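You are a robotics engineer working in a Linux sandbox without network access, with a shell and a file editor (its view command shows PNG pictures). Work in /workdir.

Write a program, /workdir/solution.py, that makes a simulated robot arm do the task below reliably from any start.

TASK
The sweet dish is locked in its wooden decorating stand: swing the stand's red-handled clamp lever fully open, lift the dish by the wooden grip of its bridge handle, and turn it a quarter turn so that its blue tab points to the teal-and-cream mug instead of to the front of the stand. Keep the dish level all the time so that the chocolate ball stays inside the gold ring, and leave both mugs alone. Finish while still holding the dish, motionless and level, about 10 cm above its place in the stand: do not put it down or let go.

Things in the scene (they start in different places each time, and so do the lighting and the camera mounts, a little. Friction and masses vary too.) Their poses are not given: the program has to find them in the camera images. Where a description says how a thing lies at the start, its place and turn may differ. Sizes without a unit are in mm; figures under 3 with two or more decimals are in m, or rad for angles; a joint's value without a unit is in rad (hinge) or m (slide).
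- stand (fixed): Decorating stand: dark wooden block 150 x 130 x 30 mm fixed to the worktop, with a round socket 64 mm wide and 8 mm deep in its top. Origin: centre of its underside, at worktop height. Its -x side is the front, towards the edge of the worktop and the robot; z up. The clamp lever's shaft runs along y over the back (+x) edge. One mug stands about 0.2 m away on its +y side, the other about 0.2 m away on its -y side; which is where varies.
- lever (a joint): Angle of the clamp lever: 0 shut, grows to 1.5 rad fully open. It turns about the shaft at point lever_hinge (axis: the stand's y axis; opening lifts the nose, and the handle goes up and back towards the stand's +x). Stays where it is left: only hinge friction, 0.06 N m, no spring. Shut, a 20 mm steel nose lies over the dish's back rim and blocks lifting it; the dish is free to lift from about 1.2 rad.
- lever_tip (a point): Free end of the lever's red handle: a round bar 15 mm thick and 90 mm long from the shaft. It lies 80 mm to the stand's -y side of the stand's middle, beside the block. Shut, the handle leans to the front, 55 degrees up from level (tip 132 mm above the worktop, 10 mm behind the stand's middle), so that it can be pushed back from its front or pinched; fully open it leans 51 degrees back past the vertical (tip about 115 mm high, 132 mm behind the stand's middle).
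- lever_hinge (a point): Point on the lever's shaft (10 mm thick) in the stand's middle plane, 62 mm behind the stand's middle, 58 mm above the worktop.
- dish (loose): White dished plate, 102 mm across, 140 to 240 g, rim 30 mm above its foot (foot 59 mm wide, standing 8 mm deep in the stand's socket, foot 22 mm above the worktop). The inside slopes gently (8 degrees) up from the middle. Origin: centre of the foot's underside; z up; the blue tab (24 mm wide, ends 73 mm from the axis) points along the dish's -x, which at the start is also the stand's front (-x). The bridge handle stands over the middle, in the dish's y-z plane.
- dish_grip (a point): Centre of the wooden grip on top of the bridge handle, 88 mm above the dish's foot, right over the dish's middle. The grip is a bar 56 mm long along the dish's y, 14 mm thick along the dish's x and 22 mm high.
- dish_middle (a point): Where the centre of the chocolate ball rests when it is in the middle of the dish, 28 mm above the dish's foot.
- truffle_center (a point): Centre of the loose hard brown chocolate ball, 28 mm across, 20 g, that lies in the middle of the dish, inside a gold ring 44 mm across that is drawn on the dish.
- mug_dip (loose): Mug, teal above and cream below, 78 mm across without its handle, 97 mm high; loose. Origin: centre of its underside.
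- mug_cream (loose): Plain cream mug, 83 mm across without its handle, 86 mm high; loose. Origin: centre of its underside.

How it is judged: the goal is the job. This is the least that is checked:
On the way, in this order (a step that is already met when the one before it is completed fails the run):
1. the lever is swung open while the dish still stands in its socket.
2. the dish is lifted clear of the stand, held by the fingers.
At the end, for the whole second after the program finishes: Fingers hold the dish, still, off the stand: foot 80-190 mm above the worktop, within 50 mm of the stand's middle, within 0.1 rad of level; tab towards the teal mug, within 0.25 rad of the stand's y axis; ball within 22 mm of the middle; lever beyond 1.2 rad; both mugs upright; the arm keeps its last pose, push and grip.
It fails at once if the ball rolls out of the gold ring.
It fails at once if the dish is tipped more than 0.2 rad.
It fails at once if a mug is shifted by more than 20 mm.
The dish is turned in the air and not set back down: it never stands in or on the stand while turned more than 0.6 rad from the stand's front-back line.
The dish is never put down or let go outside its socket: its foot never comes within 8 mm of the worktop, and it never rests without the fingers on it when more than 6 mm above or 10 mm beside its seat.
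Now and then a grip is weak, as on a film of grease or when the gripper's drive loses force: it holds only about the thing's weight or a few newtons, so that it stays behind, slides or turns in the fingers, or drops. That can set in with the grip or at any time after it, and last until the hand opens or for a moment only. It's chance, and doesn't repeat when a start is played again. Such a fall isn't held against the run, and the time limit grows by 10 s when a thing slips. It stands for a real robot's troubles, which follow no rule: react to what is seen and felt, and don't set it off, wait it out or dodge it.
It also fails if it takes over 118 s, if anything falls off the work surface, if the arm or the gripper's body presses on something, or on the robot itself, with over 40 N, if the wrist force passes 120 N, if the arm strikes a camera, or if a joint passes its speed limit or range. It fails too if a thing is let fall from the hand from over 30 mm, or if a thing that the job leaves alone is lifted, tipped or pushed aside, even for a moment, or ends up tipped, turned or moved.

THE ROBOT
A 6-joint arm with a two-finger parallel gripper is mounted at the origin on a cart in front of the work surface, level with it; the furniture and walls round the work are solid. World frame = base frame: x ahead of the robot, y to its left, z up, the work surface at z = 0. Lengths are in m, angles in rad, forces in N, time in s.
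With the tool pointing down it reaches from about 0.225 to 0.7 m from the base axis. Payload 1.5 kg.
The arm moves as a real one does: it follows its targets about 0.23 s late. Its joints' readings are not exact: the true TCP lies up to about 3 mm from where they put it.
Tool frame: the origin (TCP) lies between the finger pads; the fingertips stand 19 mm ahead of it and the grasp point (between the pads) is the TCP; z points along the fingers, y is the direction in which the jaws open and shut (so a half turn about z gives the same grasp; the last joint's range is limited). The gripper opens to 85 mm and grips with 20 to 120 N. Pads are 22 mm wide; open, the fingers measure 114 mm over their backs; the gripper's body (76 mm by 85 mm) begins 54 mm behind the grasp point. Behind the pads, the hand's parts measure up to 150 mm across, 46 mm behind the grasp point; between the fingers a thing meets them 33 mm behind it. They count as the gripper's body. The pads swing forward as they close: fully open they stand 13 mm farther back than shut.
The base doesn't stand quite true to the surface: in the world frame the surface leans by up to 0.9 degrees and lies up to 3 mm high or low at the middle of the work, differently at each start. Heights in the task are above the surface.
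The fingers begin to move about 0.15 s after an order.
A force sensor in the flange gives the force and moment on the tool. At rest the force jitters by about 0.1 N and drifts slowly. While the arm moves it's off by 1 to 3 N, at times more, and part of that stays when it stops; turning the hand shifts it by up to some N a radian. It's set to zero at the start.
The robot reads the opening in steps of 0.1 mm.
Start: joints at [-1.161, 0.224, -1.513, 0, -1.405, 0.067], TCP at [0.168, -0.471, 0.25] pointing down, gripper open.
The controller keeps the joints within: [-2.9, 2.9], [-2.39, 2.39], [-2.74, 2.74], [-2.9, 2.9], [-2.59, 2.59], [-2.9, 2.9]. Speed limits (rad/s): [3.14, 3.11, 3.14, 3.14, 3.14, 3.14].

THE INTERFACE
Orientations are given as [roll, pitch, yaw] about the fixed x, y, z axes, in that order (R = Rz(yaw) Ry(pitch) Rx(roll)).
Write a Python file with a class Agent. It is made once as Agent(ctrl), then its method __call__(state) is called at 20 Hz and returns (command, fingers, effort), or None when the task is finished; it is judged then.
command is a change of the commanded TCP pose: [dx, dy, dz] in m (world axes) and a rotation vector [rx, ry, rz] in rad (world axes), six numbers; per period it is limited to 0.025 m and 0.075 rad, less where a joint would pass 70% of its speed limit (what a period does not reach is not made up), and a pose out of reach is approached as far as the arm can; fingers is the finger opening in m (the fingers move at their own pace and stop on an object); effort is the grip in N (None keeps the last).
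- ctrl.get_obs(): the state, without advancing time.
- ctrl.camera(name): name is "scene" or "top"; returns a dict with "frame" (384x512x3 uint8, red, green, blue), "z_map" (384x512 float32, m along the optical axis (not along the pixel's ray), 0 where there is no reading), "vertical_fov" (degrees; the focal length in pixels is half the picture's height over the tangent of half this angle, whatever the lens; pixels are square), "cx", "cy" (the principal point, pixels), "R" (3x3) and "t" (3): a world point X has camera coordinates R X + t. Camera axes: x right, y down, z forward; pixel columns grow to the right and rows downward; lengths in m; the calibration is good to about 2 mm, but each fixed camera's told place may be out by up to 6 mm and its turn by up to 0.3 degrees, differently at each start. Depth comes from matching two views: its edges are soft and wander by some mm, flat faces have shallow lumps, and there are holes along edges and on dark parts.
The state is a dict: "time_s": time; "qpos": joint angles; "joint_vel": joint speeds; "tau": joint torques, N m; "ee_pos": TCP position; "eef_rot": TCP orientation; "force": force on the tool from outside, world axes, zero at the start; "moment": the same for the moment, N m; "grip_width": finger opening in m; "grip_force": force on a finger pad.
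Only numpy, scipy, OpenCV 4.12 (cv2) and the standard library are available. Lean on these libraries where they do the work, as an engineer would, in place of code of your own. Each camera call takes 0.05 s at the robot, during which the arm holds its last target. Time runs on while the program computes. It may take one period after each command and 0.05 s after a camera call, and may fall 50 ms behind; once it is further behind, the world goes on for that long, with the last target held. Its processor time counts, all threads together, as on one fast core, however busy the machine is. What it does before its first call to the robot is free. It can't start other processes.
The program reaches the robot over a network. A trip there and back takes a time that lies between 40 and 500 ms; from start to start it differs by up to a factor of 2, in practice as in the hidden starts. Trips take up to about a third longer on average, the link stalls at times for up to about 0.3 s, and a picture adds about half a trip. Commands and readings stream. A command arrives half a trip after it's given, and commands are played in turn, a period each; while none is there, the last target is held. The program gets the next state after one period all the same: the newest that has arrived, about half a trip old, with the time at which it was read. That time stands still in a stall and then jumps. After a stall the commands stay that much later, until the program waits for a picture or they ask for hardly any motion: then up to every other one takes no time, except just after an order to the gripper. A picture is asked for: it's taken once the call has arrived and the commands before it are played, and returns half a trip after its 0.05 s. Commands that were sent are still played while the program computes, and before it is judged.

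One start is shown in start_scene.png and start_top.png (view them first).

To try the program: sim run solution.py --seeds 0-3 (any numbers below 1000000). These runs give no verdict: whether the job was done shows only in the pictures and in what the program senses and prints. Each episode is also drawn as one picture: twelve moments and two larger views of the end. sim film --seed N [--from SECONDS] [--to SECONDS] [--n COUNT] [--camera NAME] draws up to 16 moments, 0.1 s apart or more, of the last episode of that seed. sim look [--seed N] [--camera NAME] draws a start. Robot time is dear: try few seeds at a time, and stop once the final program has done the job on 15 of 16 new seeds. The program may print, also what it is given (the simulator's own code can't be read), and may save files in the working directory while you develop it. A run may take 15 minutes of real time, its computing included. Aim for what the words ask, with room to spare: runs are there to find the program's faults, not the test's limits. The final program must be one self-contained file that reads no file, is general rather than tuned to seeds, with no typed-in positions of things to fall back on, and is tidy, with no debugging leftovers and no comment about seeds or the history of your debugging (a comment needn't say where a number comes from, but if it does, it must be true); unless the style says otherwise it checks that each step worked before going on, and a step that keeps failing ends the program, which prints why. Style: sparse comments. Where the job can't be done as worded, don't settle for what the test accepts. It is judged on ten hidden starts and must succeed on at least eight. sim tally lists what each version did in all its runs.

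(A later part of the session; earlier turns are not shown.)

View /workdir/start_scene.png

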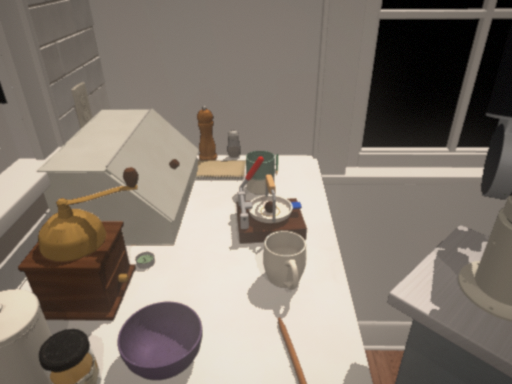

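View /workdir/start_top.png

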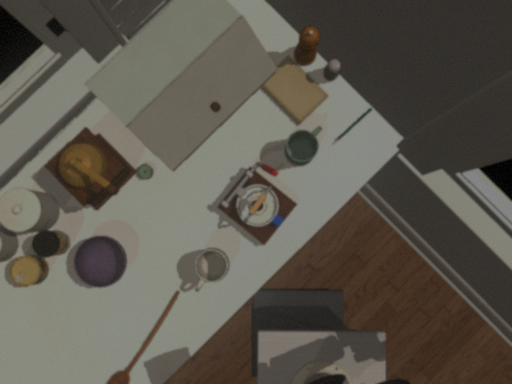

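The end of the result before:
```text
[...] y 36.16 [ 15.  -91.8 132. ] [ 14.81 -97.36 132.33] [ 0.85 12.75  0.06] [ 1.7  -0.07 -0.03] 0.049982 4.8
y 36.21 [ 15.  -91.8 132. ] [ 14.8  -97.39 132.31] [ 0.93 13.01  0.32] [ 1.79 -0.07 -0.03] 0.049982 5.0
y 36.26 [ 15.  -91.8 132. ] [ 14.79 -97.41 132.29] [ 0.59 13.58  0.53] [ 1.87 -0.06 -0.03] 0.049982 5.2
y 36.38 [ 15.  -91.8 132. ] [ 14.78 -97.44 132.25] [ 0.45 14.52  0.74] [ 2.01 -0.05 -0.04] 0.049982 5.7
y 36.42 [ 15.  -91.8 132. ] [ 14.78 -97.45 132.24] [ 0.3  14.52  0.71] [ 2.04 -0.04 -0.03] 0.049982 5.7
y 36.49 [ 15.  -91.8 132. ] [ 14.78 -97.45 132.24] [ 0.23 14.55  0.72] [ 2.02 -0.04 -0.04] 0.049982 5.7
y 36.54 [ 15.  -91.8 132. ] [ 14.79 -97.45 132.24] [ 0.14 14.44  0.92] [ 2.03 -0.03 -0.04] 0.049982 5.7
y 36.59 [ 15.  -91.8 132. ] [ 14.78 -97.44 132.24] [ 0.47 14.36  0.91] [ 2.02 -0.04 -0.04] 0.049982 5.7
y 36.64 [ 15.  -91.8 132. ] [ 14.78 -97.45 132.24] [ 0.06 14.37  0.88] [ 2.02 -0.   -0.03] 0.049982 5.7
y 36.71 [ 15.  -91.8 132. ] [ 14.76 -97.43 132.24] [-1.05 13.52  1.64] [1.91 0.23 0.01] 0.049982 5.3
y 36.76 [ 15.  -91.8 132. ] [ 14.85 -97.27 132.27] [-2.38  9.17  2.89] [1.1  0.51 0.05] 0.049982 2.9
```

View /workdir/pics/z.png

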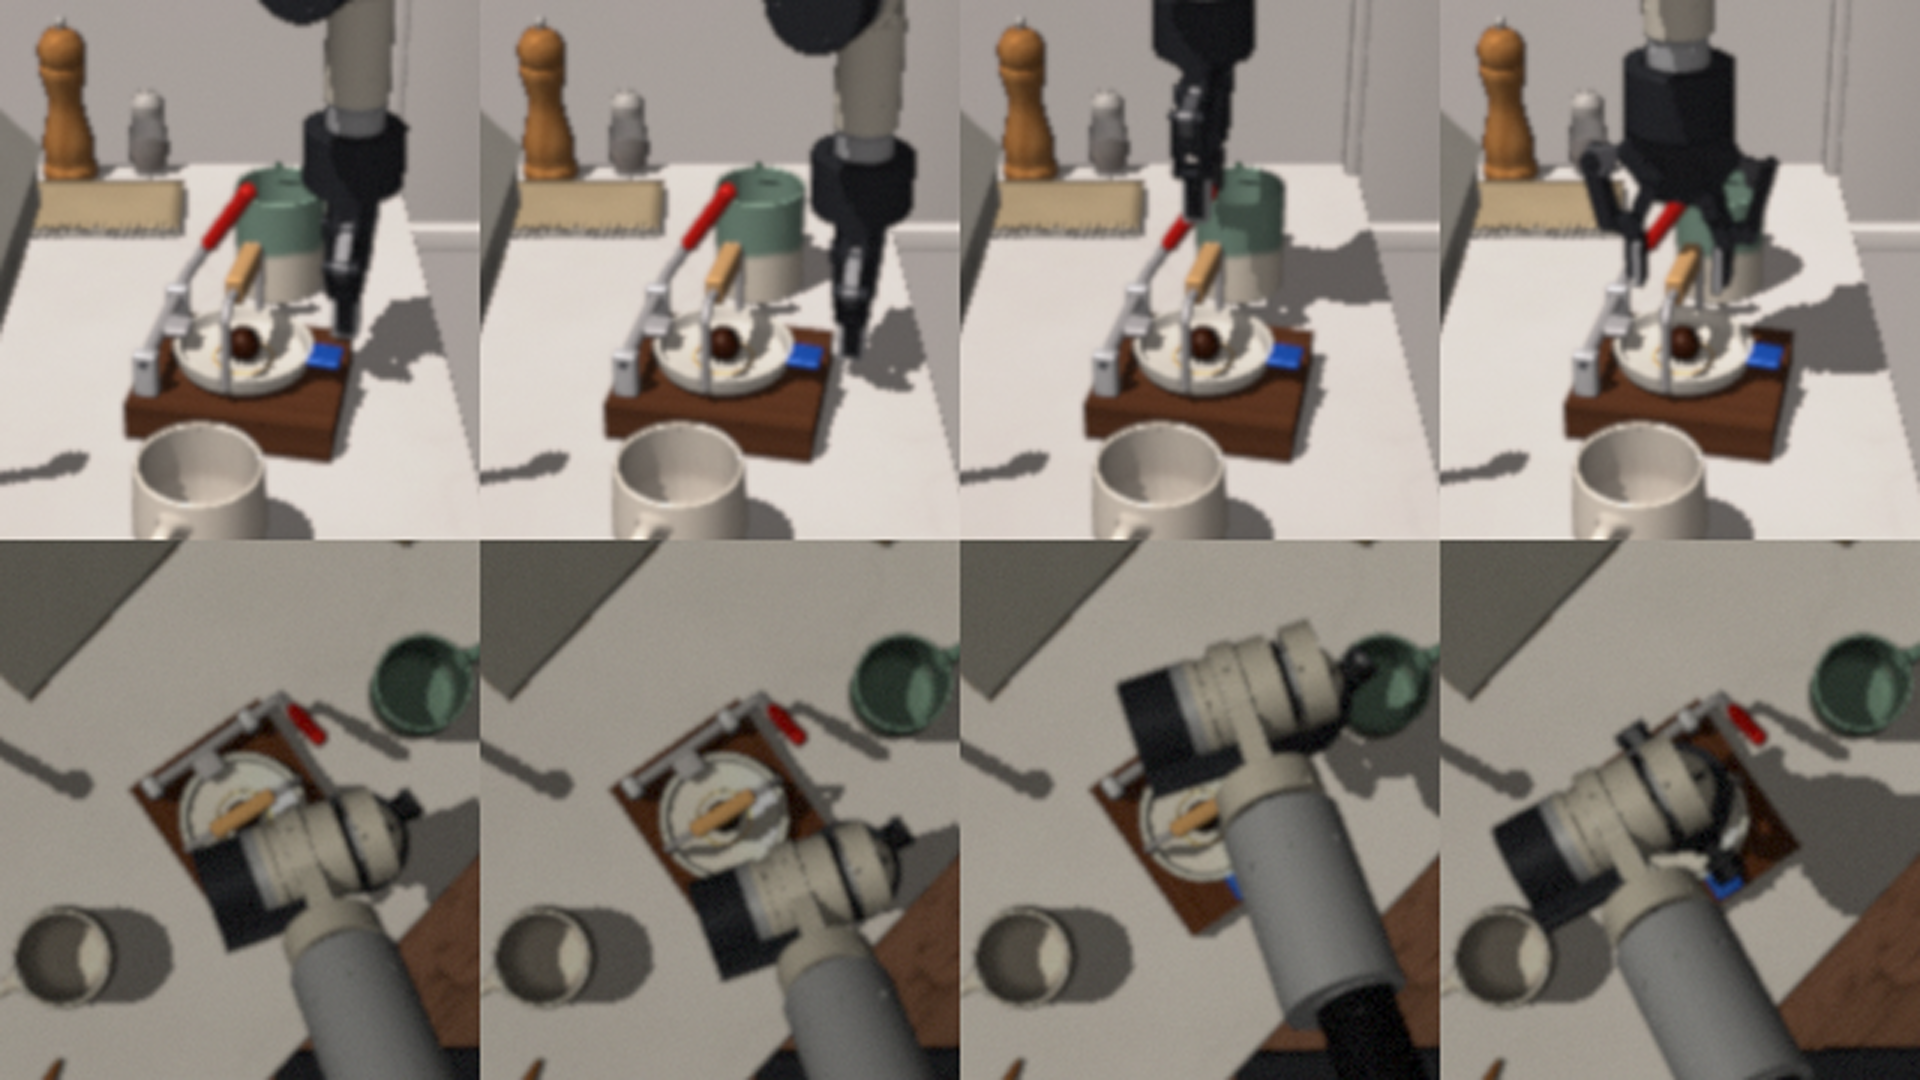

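```bash
cd /workdir; cat > solution.py <<'E'
"""Unclamp the sweet dish, lift it and turn its tab to the teal mug.

The cameras find the stand, and three light touches remove their offset from the hand.
Steps are generators that yield one motion command per control period.
"""
import cv2
import numpy as np
from scipy import ndimage, optimize
from scipy.spatial.transform import Rotation

DT = 0.05
X, Y, Z = np.eye(3)

# In the stand's frame.
BLOCK = np.array([0.075, 0.065, 0.030])  # half length, half width, height
SEAT = 0.022
SOCKET_PLAY = 0.0025
HINGE = np.array([0.062, -0.080, 0.058])
HANDLE_SHUT, LEVER_OPEN = np.radians(55), 1.5
HANDLE_LENGTH, HANDLE_RADIUS, RED_MIDDLE = 0.090, 0.0075, 0.065
MUG_DISTANCE = 0.2
TRAVEL_HEIGHT = 0.195
LIFT = 0.100

# In the dish's frame.
FOOT_RADIUS, RIM_RADIUS, RIM_HEIGHT = 0.0295, 0.051, 0.030
TAB = np.array([-0.062, 0.0, 0.029])
GRIP = np.array([0.007, 0.028, 0.099])  # half thickness, half length, top
GRASP = np.array([0.0, 0.0, 0.085])

FINGERTIP, PAD_HALF_WIDTH = 0.019, 0.011
STRADDLE, EFFORT = 0.050, 50.0
DOWN = np.diag([1.0, -1.0, -1.0])

# Hue, hue tolerance, least saturation, least brightness.
BLUE, RED, TEAL = (220, 22, 0.38, 25), (0, 9, 0.5, 40), (150, 45, 0.15, 20)


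class Failure(Exception):
    pass


def turned(rotvec):
    return Rotation.from_rotvec(rotvec).as_matrix()


def rotvec(matrix):
    return Rotation.from_matrix(matrix).as_rotvec()


def leaning(up):
    return Rotation.align_vectors([up], [Z])[0].as_matrix()


def heading(vector):
    return np.arctan2(vector[1], vector[0])


class Frame:
    def __init__(self, origin, axes):
        self.origin, self.axes = origin, axes

    def world(self, points):
        return np.asarray(points) @ self.axes.T + self.origin

    def local(self, points):
        return (np.asarray(points) - self.origin) @ self.axes

    def moved(self, x, y, yaw=0.0):
        return Frame(self.world([x, y, 0]), self.axes @ turned(yaw * Z))


WORLD = Frame(np.zeros(3), np.eye(3))


class View:
    def __init__(self, shot):
        self.rgb, self.depth = shot["frame"].astype(np.float32), shot["z_map"]
        self.R, self.t = np.array(shot["R"]), np.array(shot["t"])
        self.eye = -self.t @ self.R
        self.centre = np.array([shot["cx"], shot["cy"]])
        self.focal = len(self.rgb) / 2 / np.tan(np.radians(shot["vertical_fov"]) / 2)
        self.hue, self.sat, self.val = cv2.split(cv2.cvtColor(self.rgb, cv2.COLOR_RGB2HSV))

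    def mask(self, colour):
        hue, tolerance, sat, val = colour
        return (abs((self.hue - hue + 180) % 360 - 180) < tolerance) & (self.sat > sat) & (self.val > val)

    def blobs(self, colour, least):
        _, labels, stats, _ = cv2.connectedComponentsWithStats(self.mask(colour).astype(np.uint8))
        areas = stats[1:, cv2.CC_STAT_AREA]
        return [labels == i + 1 for i in np.argsort(-areas) if areas[i] >= least]

    def sample(self, image, points):
        p = points @ self.R.T + self.t
        uv = p[:, :2] / p[:, 2:] * self.focal + self.centre
        return ndimage.map_coordinates(image, uv.T[::-1], order=1, output=float)

    def rays(self, mask):
        uv = np.argwhere(mask)[:, ::-1]
        return np.c_[(uv - self.centre) / self.focal, np.ones(len(uv))] @ self.R

    def cloud(self, mask):
        mask = mask & (self.depth > 0)
        return self.eye + self.rays(mask) * self.depth[mask][:, None]

    def on_plane(self, mask, frame, point, normal=Z):
        """Where the pixels' rays meet a plane, all in the given frame."""
        rays, eye = self.rays(mask) @ frame.axes, frame.local(self.eye)
        return eye + rays * ((point - eye) @ normal / (rays @ normal))[:, None]

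    def fit_edges(self, image, frame, high, low):
        """Shift and turn the frame for the most contrast between two sets of its points."""
        steps = np.array([0.003, 0.003, 0.03])

        def cost(x):
            trial = frame.moved(*x * steps)
            return self.sample(image, trial.world(low)).mean() - self.sample(image, trial.world(high)).mean()

        simplex = np.vstack([np.zeros(3), np.eye(3)])
        fit = optimize.minimize(cost, simplex[0], method="Nelder-Mead",
                                options={"initial_simplex": simplex, "xatol": 0.02, "maxfev": 200})
        return frame.moved(*fit.x * steps), -fit.fun


def circle(radius, height):
    a = np.linspace(0, 2 * np.pi, 72, endpoint=False)
    return np.c_[radius * np.cos(a), radius * np.sin(a), np.full(len(a), height)]


def top_edges(box, margin):
    """Points along the front, left, right and back edges of a box's top."""
    s, one = np.linspace(-0.9, 0.9, 30), np.ones(30)
    x, y, z = box
    return np.array([np.c_[-(x + margin) * one, y * s, z * one], np.c_[x * s, (y + margin) * one, z * one],
                     np.c_[x * s, -(y + margin) * one, z * one], np.c_[(x + margin) * one, y * s, z * one]])


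def handle_point(angle, reach):
    return HINGE + turned((HANDLE_SHUT + angle) * Y) @ (-reach * X)


def opening_direction(angle):
    return turned((HANDLE_SHUT + angle) * Y) @ Z


def push_point(angle):
    """TCP at which the shut fingers touch the handle: with their side, then with their lower edge."""
    overlap = 0.016
    if HANDLE_SHUT + angle < np.pi / 2:
        edge = handle_point(angle, HANDLE_LENGTH) - HANDLE_RADIUS * X - overlap * Z
    else:
        edge = handle_point(angle, HANDLE_LENGTH - overlap) - HANDLE_RADIUS * opening_direction(angle)
    return edge - PAD_HALF_WIDTH * X + FINGERTIP * Z


def worktop_normal(view, near):
    sparse = np.zeros(view.depth.shape, bool)
    sparse[::3, ::3] = True
    p = view.cloud(sparse)
    p = p[(np.linalg.norm(p[:, :2] - near[:2], axis=1) < 0.35) & (abs(p[:, 2]) < 0.025)]
    design, keep = np.c_[p[:, :2], np.ones(len(p))], np.ones(len(p), bool)
    for band in (0.01, 0.006, 0.005, 0.005):
        plane = np.linalg.lstsq(design[keep], p[keep, 2], rcond=None)[0]
        keep = abs(design @ plane - p[:, 2]) < band
    return np.r_[-plane[:2], 1.0]


def find_stand(top, scene):
    tab, red = TAB + SEAT * Z, handle_point(0.0, RED_MIDDLE)
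    tabs = [top.on_plane(b, WORLD, tab).mean(0) for b in top.blobs(BLUE, 25)]
    reds = [top.on_plane(b, WORLD, red).mean(0) for b in top.blobs(RED, 25)]
    pairs = [(t, r) for t in tabs for r in reds if abs(np.linalg.norm(r - t) - np.linalg.norm(red - tab)) < 0.02]
    wood = np.vstack([*top_edges(BLOCK, -0.003)[:3], circle(RIM_RADIUS + 0.005, SEAT + RIM_HEIGHT)])
    white = np.vstack([*top_edges(BLOCK, 0.002)[:3], circle(RIM_RADIUS - 0.001, SEAT + RIM_HEIGHT)])
    fits = []
    for t, r in pairs:
        axes = leaning(worktop_normal(top, t) + worktop_normal(scene, t))
        axes = axes @ turned((heading(r - t) - heading(red - tab)) * Z)
        fits.append(top.fit_edges(top.sat, Frame((t - axes @ tab) * [1, 1, 0], axes), wood, white))
    stand, contrast = max(fits, key=lambda fit: fit[1], default=(None, 0))
    if contrast < 0.15:
        raise Failure("the stand is not in sight")
    return stand


def find_teal_side(views, stand):
    p = stand.local(np.vstack([view.cloud(view.mask(TEAL)) for view in views]))
    left, right = (np.sum(np.linalg.norm(p - [0, side * MUG_DISTANCE, 0.05], axis=1) < 0.1) for side in (1, -1))
    if max(left, right) < 3 * min(left, right) + 40:
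        raise Failure("cannot tell which mug is the teal one")
    return 1 if left > right else -1


def find_lever_angle(scene, stand):
    for blob in scene.blobs(RED, 40):
        p = scene.on_plane(blob, stand, HINGE, Y)
        outward = p.mean(0) - HINGE
        if abs(np.linalg.norm(outward) - RED_MIDDLE) < 0.03 and outward[2] > 0:
            along = np.linalg.eigh(np.cov(p.T))[1][:, -1]
            along *= np.sign(along @ outward)
            return np.arctan2(along[2], -along[0]) - HANDLE_SHUT
    raise Failure("the lever's handle is not in sight")


def find_dish(top, stand):
    """Pose of the dish, resting in or on the stand, in the stand's frame."""
    p = stand.local(top.cloud(top.depth > 0))
    p = p[(np.linalg.norm(p[:, :2], axis=1) < 0.06) & (abs(p[:, 2] - SEAT - GRIP[2]) < 0.03)]
    if len(p) < 15:
        raise Failure("the dish is not upright on the stand")
    rim = stand.moved(*np.median(p[:, :2], axis=0))
    for band in (0.007, 0.003):
        outside, inside = (circle(RIM_RADIUS + 0.002 + d, SEAT + RIM_HEIGHT) for d in (band, -band))
        rim, contrast = top.fit_edges(ndimage.gaussian_filter(top.sat, band * 200), rim, outside, inside)
    middle = stand.local(rim.origin)
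    tabs = [top.on_plane(b, stand, TAB + SEAT * Z).mean(0) - middle for b in top.blobs(BLUE, 20)]
    tabs = [t for t in tabs if abs(np.linalg.norm(t[:2]) + TAB[0]) < 0.01]
    if contrast < 0.1 or not tabs:
        raise Failure("the dish's rim and tab are not in sight")
    yaw = heading(-tabs[0])
    if np.linalg.norm(middle) < SOCKET_PLAY + 0.001:
        return Frame(middle + SEAT * Z, turned(yaw * Z))
    grip, _ = top.fit_edges(top.rgb[..., 0] - top.rgb[..., 2], stand.moved(*middle[:2], yaw),
                            np.vstack(top_edges(GRIP, -0.003)), np.vstack(top_edges(GRIP, 0.003)))
    lean = leaning(stand.local(grip.origin) - middle + (GRIP[2] - RIM_HEIGHT) * Z)
    height = max(SEAT, BLOCK[2] - FOOT_RADIUS * np.linalg.norm(rotvec(lean)))
    return Frame(middle + (height + RIM_HEIGHT) * Z - RIM_HEIGHT * lean @ Z, lean @ turned(yaw * Z))


def tab_offset(scene, stand, expected):
    """How far the tab appears beside and above where it is expected; None if it isn't seen."""
    sight = (expected - stand.local(scene.eye)) * [1, 1, 0]
    p = scene.on_plane(scene.mask(BLUE), stand, expected, sight) - expected
    p = p[np.linalg.norm(p, axis=1) < 0.05]
    return p.mean(0) if len(p) >= 6 else None


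class Arm:
    """Motion primitives, with poses in self.frame."""

    def __init__(self, state):
        self.state, self.frame = state, WORLD
        self.target = self.measured()
        self.fingers = state["grip_width"]

    def measured(self):
        return Frame(np.array(self.state["ee_pos"]), Rotation.from_euler("xyz", self.state["eef_rot"]).as_matrix())

    @property
    def point(self):
        return self.frame.local(self.target.origin)

    @property
    def axes(self):
        return self.frame.axes.T @ self.target.axes

    @property
    def force(self):
        return self.state["force"] @ self.frame.axes

    def step(self, point, axes):
        last, self.target = self.target, Frame(self.frame.world(point), self.frame.axes @ axes)
        return np.r_[self.target.origin - last.origin, rotvec(self.target.axes @ last.axes.T)]

    def wait(self, seconds):
        for _ in range(round(seconds / DT)):
            yield np.zeros(6)

    def follow(self, path, seconds, force_limit=25.0):
        for u in np.linspace(0, 1, round(seconds / DT) + 1)[1:]:
            if np.linalg.norm(self.force) > force_limit:
                raise Failure("the hand met an obstacle")
            yield self.step(*path(u * u * (3 - 2 * u)))

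    def move(self, point, axes=None, speed=0.12, spin=0.9, force_limit=25.0):
        start, start_axes = self.point, self.axes
        shift = point - start
        turn = np.zeros(3) if axes is None else rotvec(axes @ start_axes.T)
        seconds = 0.3 + max(np.linalg.norm(shift) / speed, np.linalg.norm(turn) / spin)
        yield from self.follow(lambda u: (start + u * shift, turned(u * turn) @ start_axes), seconds, force_limit)

    def settle(self):
        for _ in range(round(2.5 / DT)):
            now = self.measured()
            error = np.linalg.norm(now.origin - self.target.origin)
            if error < 0.002 and np.linalg.norm(rotvec(now.axes @ self.target.axes.T)) < 0.015:
                break
            yield np.zeros(6)
        if error > 0.005:
            raise Failure("the arm did not reach its target")
        yield from self.wait(0.2)

    def rise(self):
        if self.point[2] < TRAVEL_HEIGHT - 0.001:
            yield from self.move(np.r_[self.point[:2], TRAVEL_HEIGHT], force_limit=np.inf)

    def come_down_to(self, point, axes, fingers):
        yield from self.rise()
        self.fingers = fingers
        yield from self.move(np.r_[point[:2], TRAVEL_HEIGHT], axes, speed=0.2)
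        yield from self.settle()
        yield from self.move(point, speed=0.08)
        yield from self.settle()

    def touch(self, direction, reach, speed):
        """Creep until something resists, back off, and return the TCP at the contact."""
        rest, start = self.force, self.point
        contact = None
        while contact is None and (self.point - start) @ direction < reach:
            yield self.step(self.point + direction * speed * DT, self.axes)
            if (rest - self.force) @ direction > 3.5:
                contact = self.frame.local(self.state["ee_pos"])
            rest = rest + 0.02 * (self.force - rest)
        yield from self.move(self.point - 0.012 * direction, force_limit=np.inf)
        yield from self.settle()
        if contact is None:
            raise Failure("the fingers felt nothing where they should have")
        return contact

    def ease_fingers(self, opening, speed):
        steps = round(abs(opening - self.fingers) / speed / DT) + 2
        for self.fingers in np.linspace(self.fingers, opening, steps):
            yield np.zeros(6)


class Agent:
    def __init__(self, ctrl):
        self.ctrl = ctrl
        self.arm = Arm(ctrl.get_obs())
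        self.seen_stand = None  # as the top camera sees it; arm.frame is the stand as the hand feels it
        self.teal_side = None
        self.steps = self.job()

    def __call__(self, state):
        self.arm.state = state
        try:
            return next(self.steps), float(self.arm.fingers), EFFORT
        except StopIteration:
            print("Done: holding the dish above the stand, its tab towards the teal mug.")
        except Failure as failure:
            print(f"Giving up: {failure}.")
        return None

    def job(self):
        for step, tries in ((self.survey, 3), (self.feel_stand, 2), (self.open_lever, 3), (self.present_dish, 4)):
            for left in reversed(range(tries)):
                try:
                    yield from step()
                    break
                except Failure as failure:
                    if not left:
                        raise
                    print(f"{self.arm.state['time_s']:.1f} s: {failure}; trying again.")

    def look(self, camera):
        return View(self.ctrl.camera(camera))

    def survey(self):
        yield from self.arm.wait(DT)
        top, scene = self.look("top"), self.look("scene")
        self.arm.frame = self.seen_stand = find_stand(top, scene)
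        self.teal_side = find_teal_side((top, scene), self.seen_stand)

    def feel_stand(self):
        arm = self.arm
        angle = find_lever_angle(self.look("scene"), arm.frame)
        on_top = np.array([-0.072, -0.052, BLOCK[2] + FINGERTIP])
        yield from arm.come_down_to(on_top + 0.008 * Z, DOWN, 0.0)
        yield from self.correct_stand(on_top, -Z, 0.020, 0.002)

        in_front = np.array([-BLOCK[0] - PAD_HALF_WIDTH, -0.048, BLOCK[2] + FINGERTIP - 0.011])
        yield from arm.move(in_front - 0.018 * X + 0.02 * Z)
        yield from arm.move(in_front - 0.018 * X, speed=0.04)
        yield from arm.settle()
        yield from self.correct_stand(in_front, X, 0.040, 0.004)

        on_handle = handle_point(angle, HANDLE_LENGTH - 0.01) + 0.006 * Z
        yield from arm.come_down_to(on_handle, DOWN, STRADDLE)
        yield from self.correct_stand(on_handle - (STRADDLE / 2 - HANDLE_RADIUS) * Y, -Y, 0.040, 0.004)

    def correct_stand(self, expected, direction, reach, speed):
        contact = yield from self.arm.touch(direction, reach, speed)
        stand = self.arm.frame
        self.arm.frame = Frame(stand.world((contact - expected) @ direction * direction), stand.axes)

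    def open_lever(self):
        arm = self.arm
        yield from arm.rise()
        start = min(find_lever_angle(self.look("scene"), arm.frame), LEVER_OPEN) - 0.2
        end = LEVER_OPEN - 0.08
        yield from arm.come_down_to(push_point(start), DOWN, 0.0)
        yield from arm.follow(lambda u: (push_point(start + u * (end - start)), DOWN), 0.5 + 1.7 * (end - start))
        yield from arm.settle()
        yield from arm.touch(opening_direction(LEVER_OPEN), 0.018, 0.003)
        yield from arm.rise()
        angle = find_lever_angle(self.look("scene"), arm.frame)
        if angle < LEVER_OPEN - 0.12:
            raise Failure(f"the lever opened to only {angle:.2f} rad")

    def present_dish(self):
        arm = self.arm
        dish = yield from self.locate_dish()
        yield from arm.come_down_to(dish.world(GRASP), self.hand_axes(dish.axes), STRADDLE)
        yield from arm.ease_fingers(2 * GRIP[0] + 0.01, 0.06)
        yield from arm.ease_fingers(2 * GRIP[0] - 0.004, 0.015)
        arm.fingers = 0.0
        yield from arm.wait(0.5)
        self.slide = 0.0
        try:
            reference = self.see_tab()
            for command in self.carry(reference):
                self.feel_grip()
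                yield command
        except Failure:
            yield from self.release()
            raise

    def hand_axes(self, dish_axes):
        """Of the two grasps, the one from which the turn brings the last joint back to mid-range."""
        return dish_axes @ turned(self.teal_side * np.pi / 2 * Z) @ DOWN

    def locate_dish(self):
        arm = self.arm
        aside = arm.frame.local(turned(-0.42 * Z) @ arm.frame.origin * 0.85)
        yield from arm.rise()
        yield from arm.move(np.r_[aside[:2], TRAVEL_HEIGHT], self.hand_axes(np.eye(3)), speed=0.2)
        yield from arm.settle()
        return find_dish(self.look("top"), self.seen_stand)

    def carry(self, reference):
        arm = self.arm
        held = GRASP + (SEAT + LIFT) * Z
        level = turned(heading(arm.axes @ X) * Z) @ DOWN
        final = self.hand_axes(turned(-self.teal_side * np.pi / 2 * Z))
        for point, axes, speed in ((arm.point + 0.015 * Z, None, 0.025), (held, level, 0.06), (held, final, 0.06)):
            yield from arm.move(point, axes, speed, spin=0.7)
            yield from arm.settle()
            shift = self.see_tab() - reference
            self.slide = max(0.0, -shift[2])
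            if self.slide > 0.006 or np.linalg.norm(shift[:2]) > 0.005:
                raise Failure("the dish slipped in the fingers")
        yield from arm.wait(DT)

    def see_tab(self):
        hand, stand = self.arm.measured(), self.arm.frame
        expected = stand.local(hand.world((TAB - GRASP) @ self.hand_axes(np.eye(3))))
        offset = tab_offset(self.look("scene"), stand, expected)
        if offset is None:
            raise Failure("the dish's tab is not seen below the hand")
        return offset

    def holding(self):
        return self.arm.state["grip_width"] > GRIP[0]

    def feel_grip(self):
        if abs(self.arm.state["grip_width"] - 2 * GRIP[0]) > 0.004:
            raise Failure("the fingers are not on the dish's grip")
        if self.arm.state["grip_force"] < 0.25 * EFFORT:
            raise Failure("the grip is weak")

    def release(self):
        """Open the hand for a new grasp, first returning the dish to its socket if it is still held."""
        arm = self.arm
        unturned = self.hand_axes(np.eye(3))
        seated = GRASP + (SEAT + self.slide) * Z
        for point, speed in ((arm.point, 0.1), (seated + 0.012 * Z, 0.1), (seated, 0.02)):
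            for command in arm.move(point, unturned, speed, force_limit=np.inf):
                yield command
                if not self.holding():
                    break
            if not self.holding():
                break
        yield from arm.wait(0.4)
        yield from arm.ease_fingers(STRADDLE, 0.04)
        yield from arm.wait(0.3)
E
cat > dev_tail.py <<'E'

import pickle as _pk
np.set_printoptions(precision=1, suppress=True)
_A=Agent; _LOG=[]; _SH=[]; _now=[0]
def _wrap(name,fmt):
    f=globals()[name]
    def g(*a):
        r=f(*a); print('%.1f'%_now[0],name,fmt(r)); return r
    globals()[name]=g
_wrap('find_lever_angle',lambda r:'%.3f'%r)
_wrap('find_teal_side',str)
_wrap('find_dish',lambda r:'%s %s'%(r.origin*1e3,np.degrees(rotvec(r.axes))))
_wrap('tab_offset',lambda r:None if r is None else r*1e3)
class Agent(_A):
    def look(s,c):
        sh=s.ctrl.camera(c); _SH.append((c,sh,s.arm.state)); return View(sh)
    def __call__(s,st):
        _now[0]=st['time_s']
        r=_A.__call__(s,st); _LOG.append((st,s.arm.target.origin,s.arm.fingers))
        if r is None:
            n=int(abs(_SH[0][1]['t'][0])*1e7)
            print(n,'offset',s.seen_stand.local(s.arm.frame.origin)*1e3,'w %.4f f %.1f q6 %.2f'%(st['grip_width'],st['grip_force'],max(abs(l[0]['qpos'][5]) for l in _LOG)))
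            _pk.dump((_LOG,_SH,s.arm.frame.origin,s.arm.frame.axes,s.seen_stand.origin,s.teal_side),open('/workdir/data/r_%d.pkl'%n,'wb'))
        return r
E
cat solution.py dev_tail.py > dev.py; sim run dev.py --seeds 0-1
```

```text
seed 0: ran (73.48 s)
  peaks (forces smoothed over 0.04 s; joint_speed as a share of its limit): {'wrist_N': 20.62, 'joint_speed': 0.41}
  printed:
    0.0 find_teal_side 1
    0.0 find_lever_angle 0.002
    35.8 find_lever_angle -0.015
    50.2 find_lever_angle 1.484
    53.9 find_dish [-0.7  0.3 22. ] [0.  0.  1.1]
    61.3 tab_offset [-7.1 -1.  -7.8]
    63.7 tab_offset [-5.6 -0.8 -6.8]
    66.9 tab_offset [-6.4 -0.9 -5.5]
    71.0 tab_offset [-6.7 -1.7 -4.1]
    Done: holding the dish above the stand, its tab towards the teal mug.
    1951386 offset [-2.5 -0.3  3.5] w 0.0133 f 48.8 q6 2.08
seed 1: ran (79.86 s)
  peaks (forces smoothed over 0.04 s; joint_speed as a share of its limit): {'wrist_N': 20.65, 'joint_speed': 0.28}
  printed:
    0.0 find_teal_side -1
    0.0 find_lever_angle 0.103
    40.2 find_lever_angle 0.073
    55.4 find_lever_angle 1.513
    59.3 find_dish [-1.7 -0.3 22. ] [0.  0.  0.3]
    66.8 tab_offset [ 0.8 -0.3 -7.7]
    69.5 tab_offset [ 0.7 -0.3 -7.4]
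    72.9 tab_offset [ 0.6 -0.2 -7. ]
    77.2 tab_offset [ 2.5 -0.6 -5.9]
    Done: holding the dish above the stand, its tab towards the teal mug.
    1870281 offset [-3.4 -9.8  1.3] w 0.0133 f 48.8 q6 1.03
seed 0 drawn, picture: /workdir/pics/film_9_0.png
seed 1 drawn, picture: /workdir/pics/film_9_1.png
2 run
```

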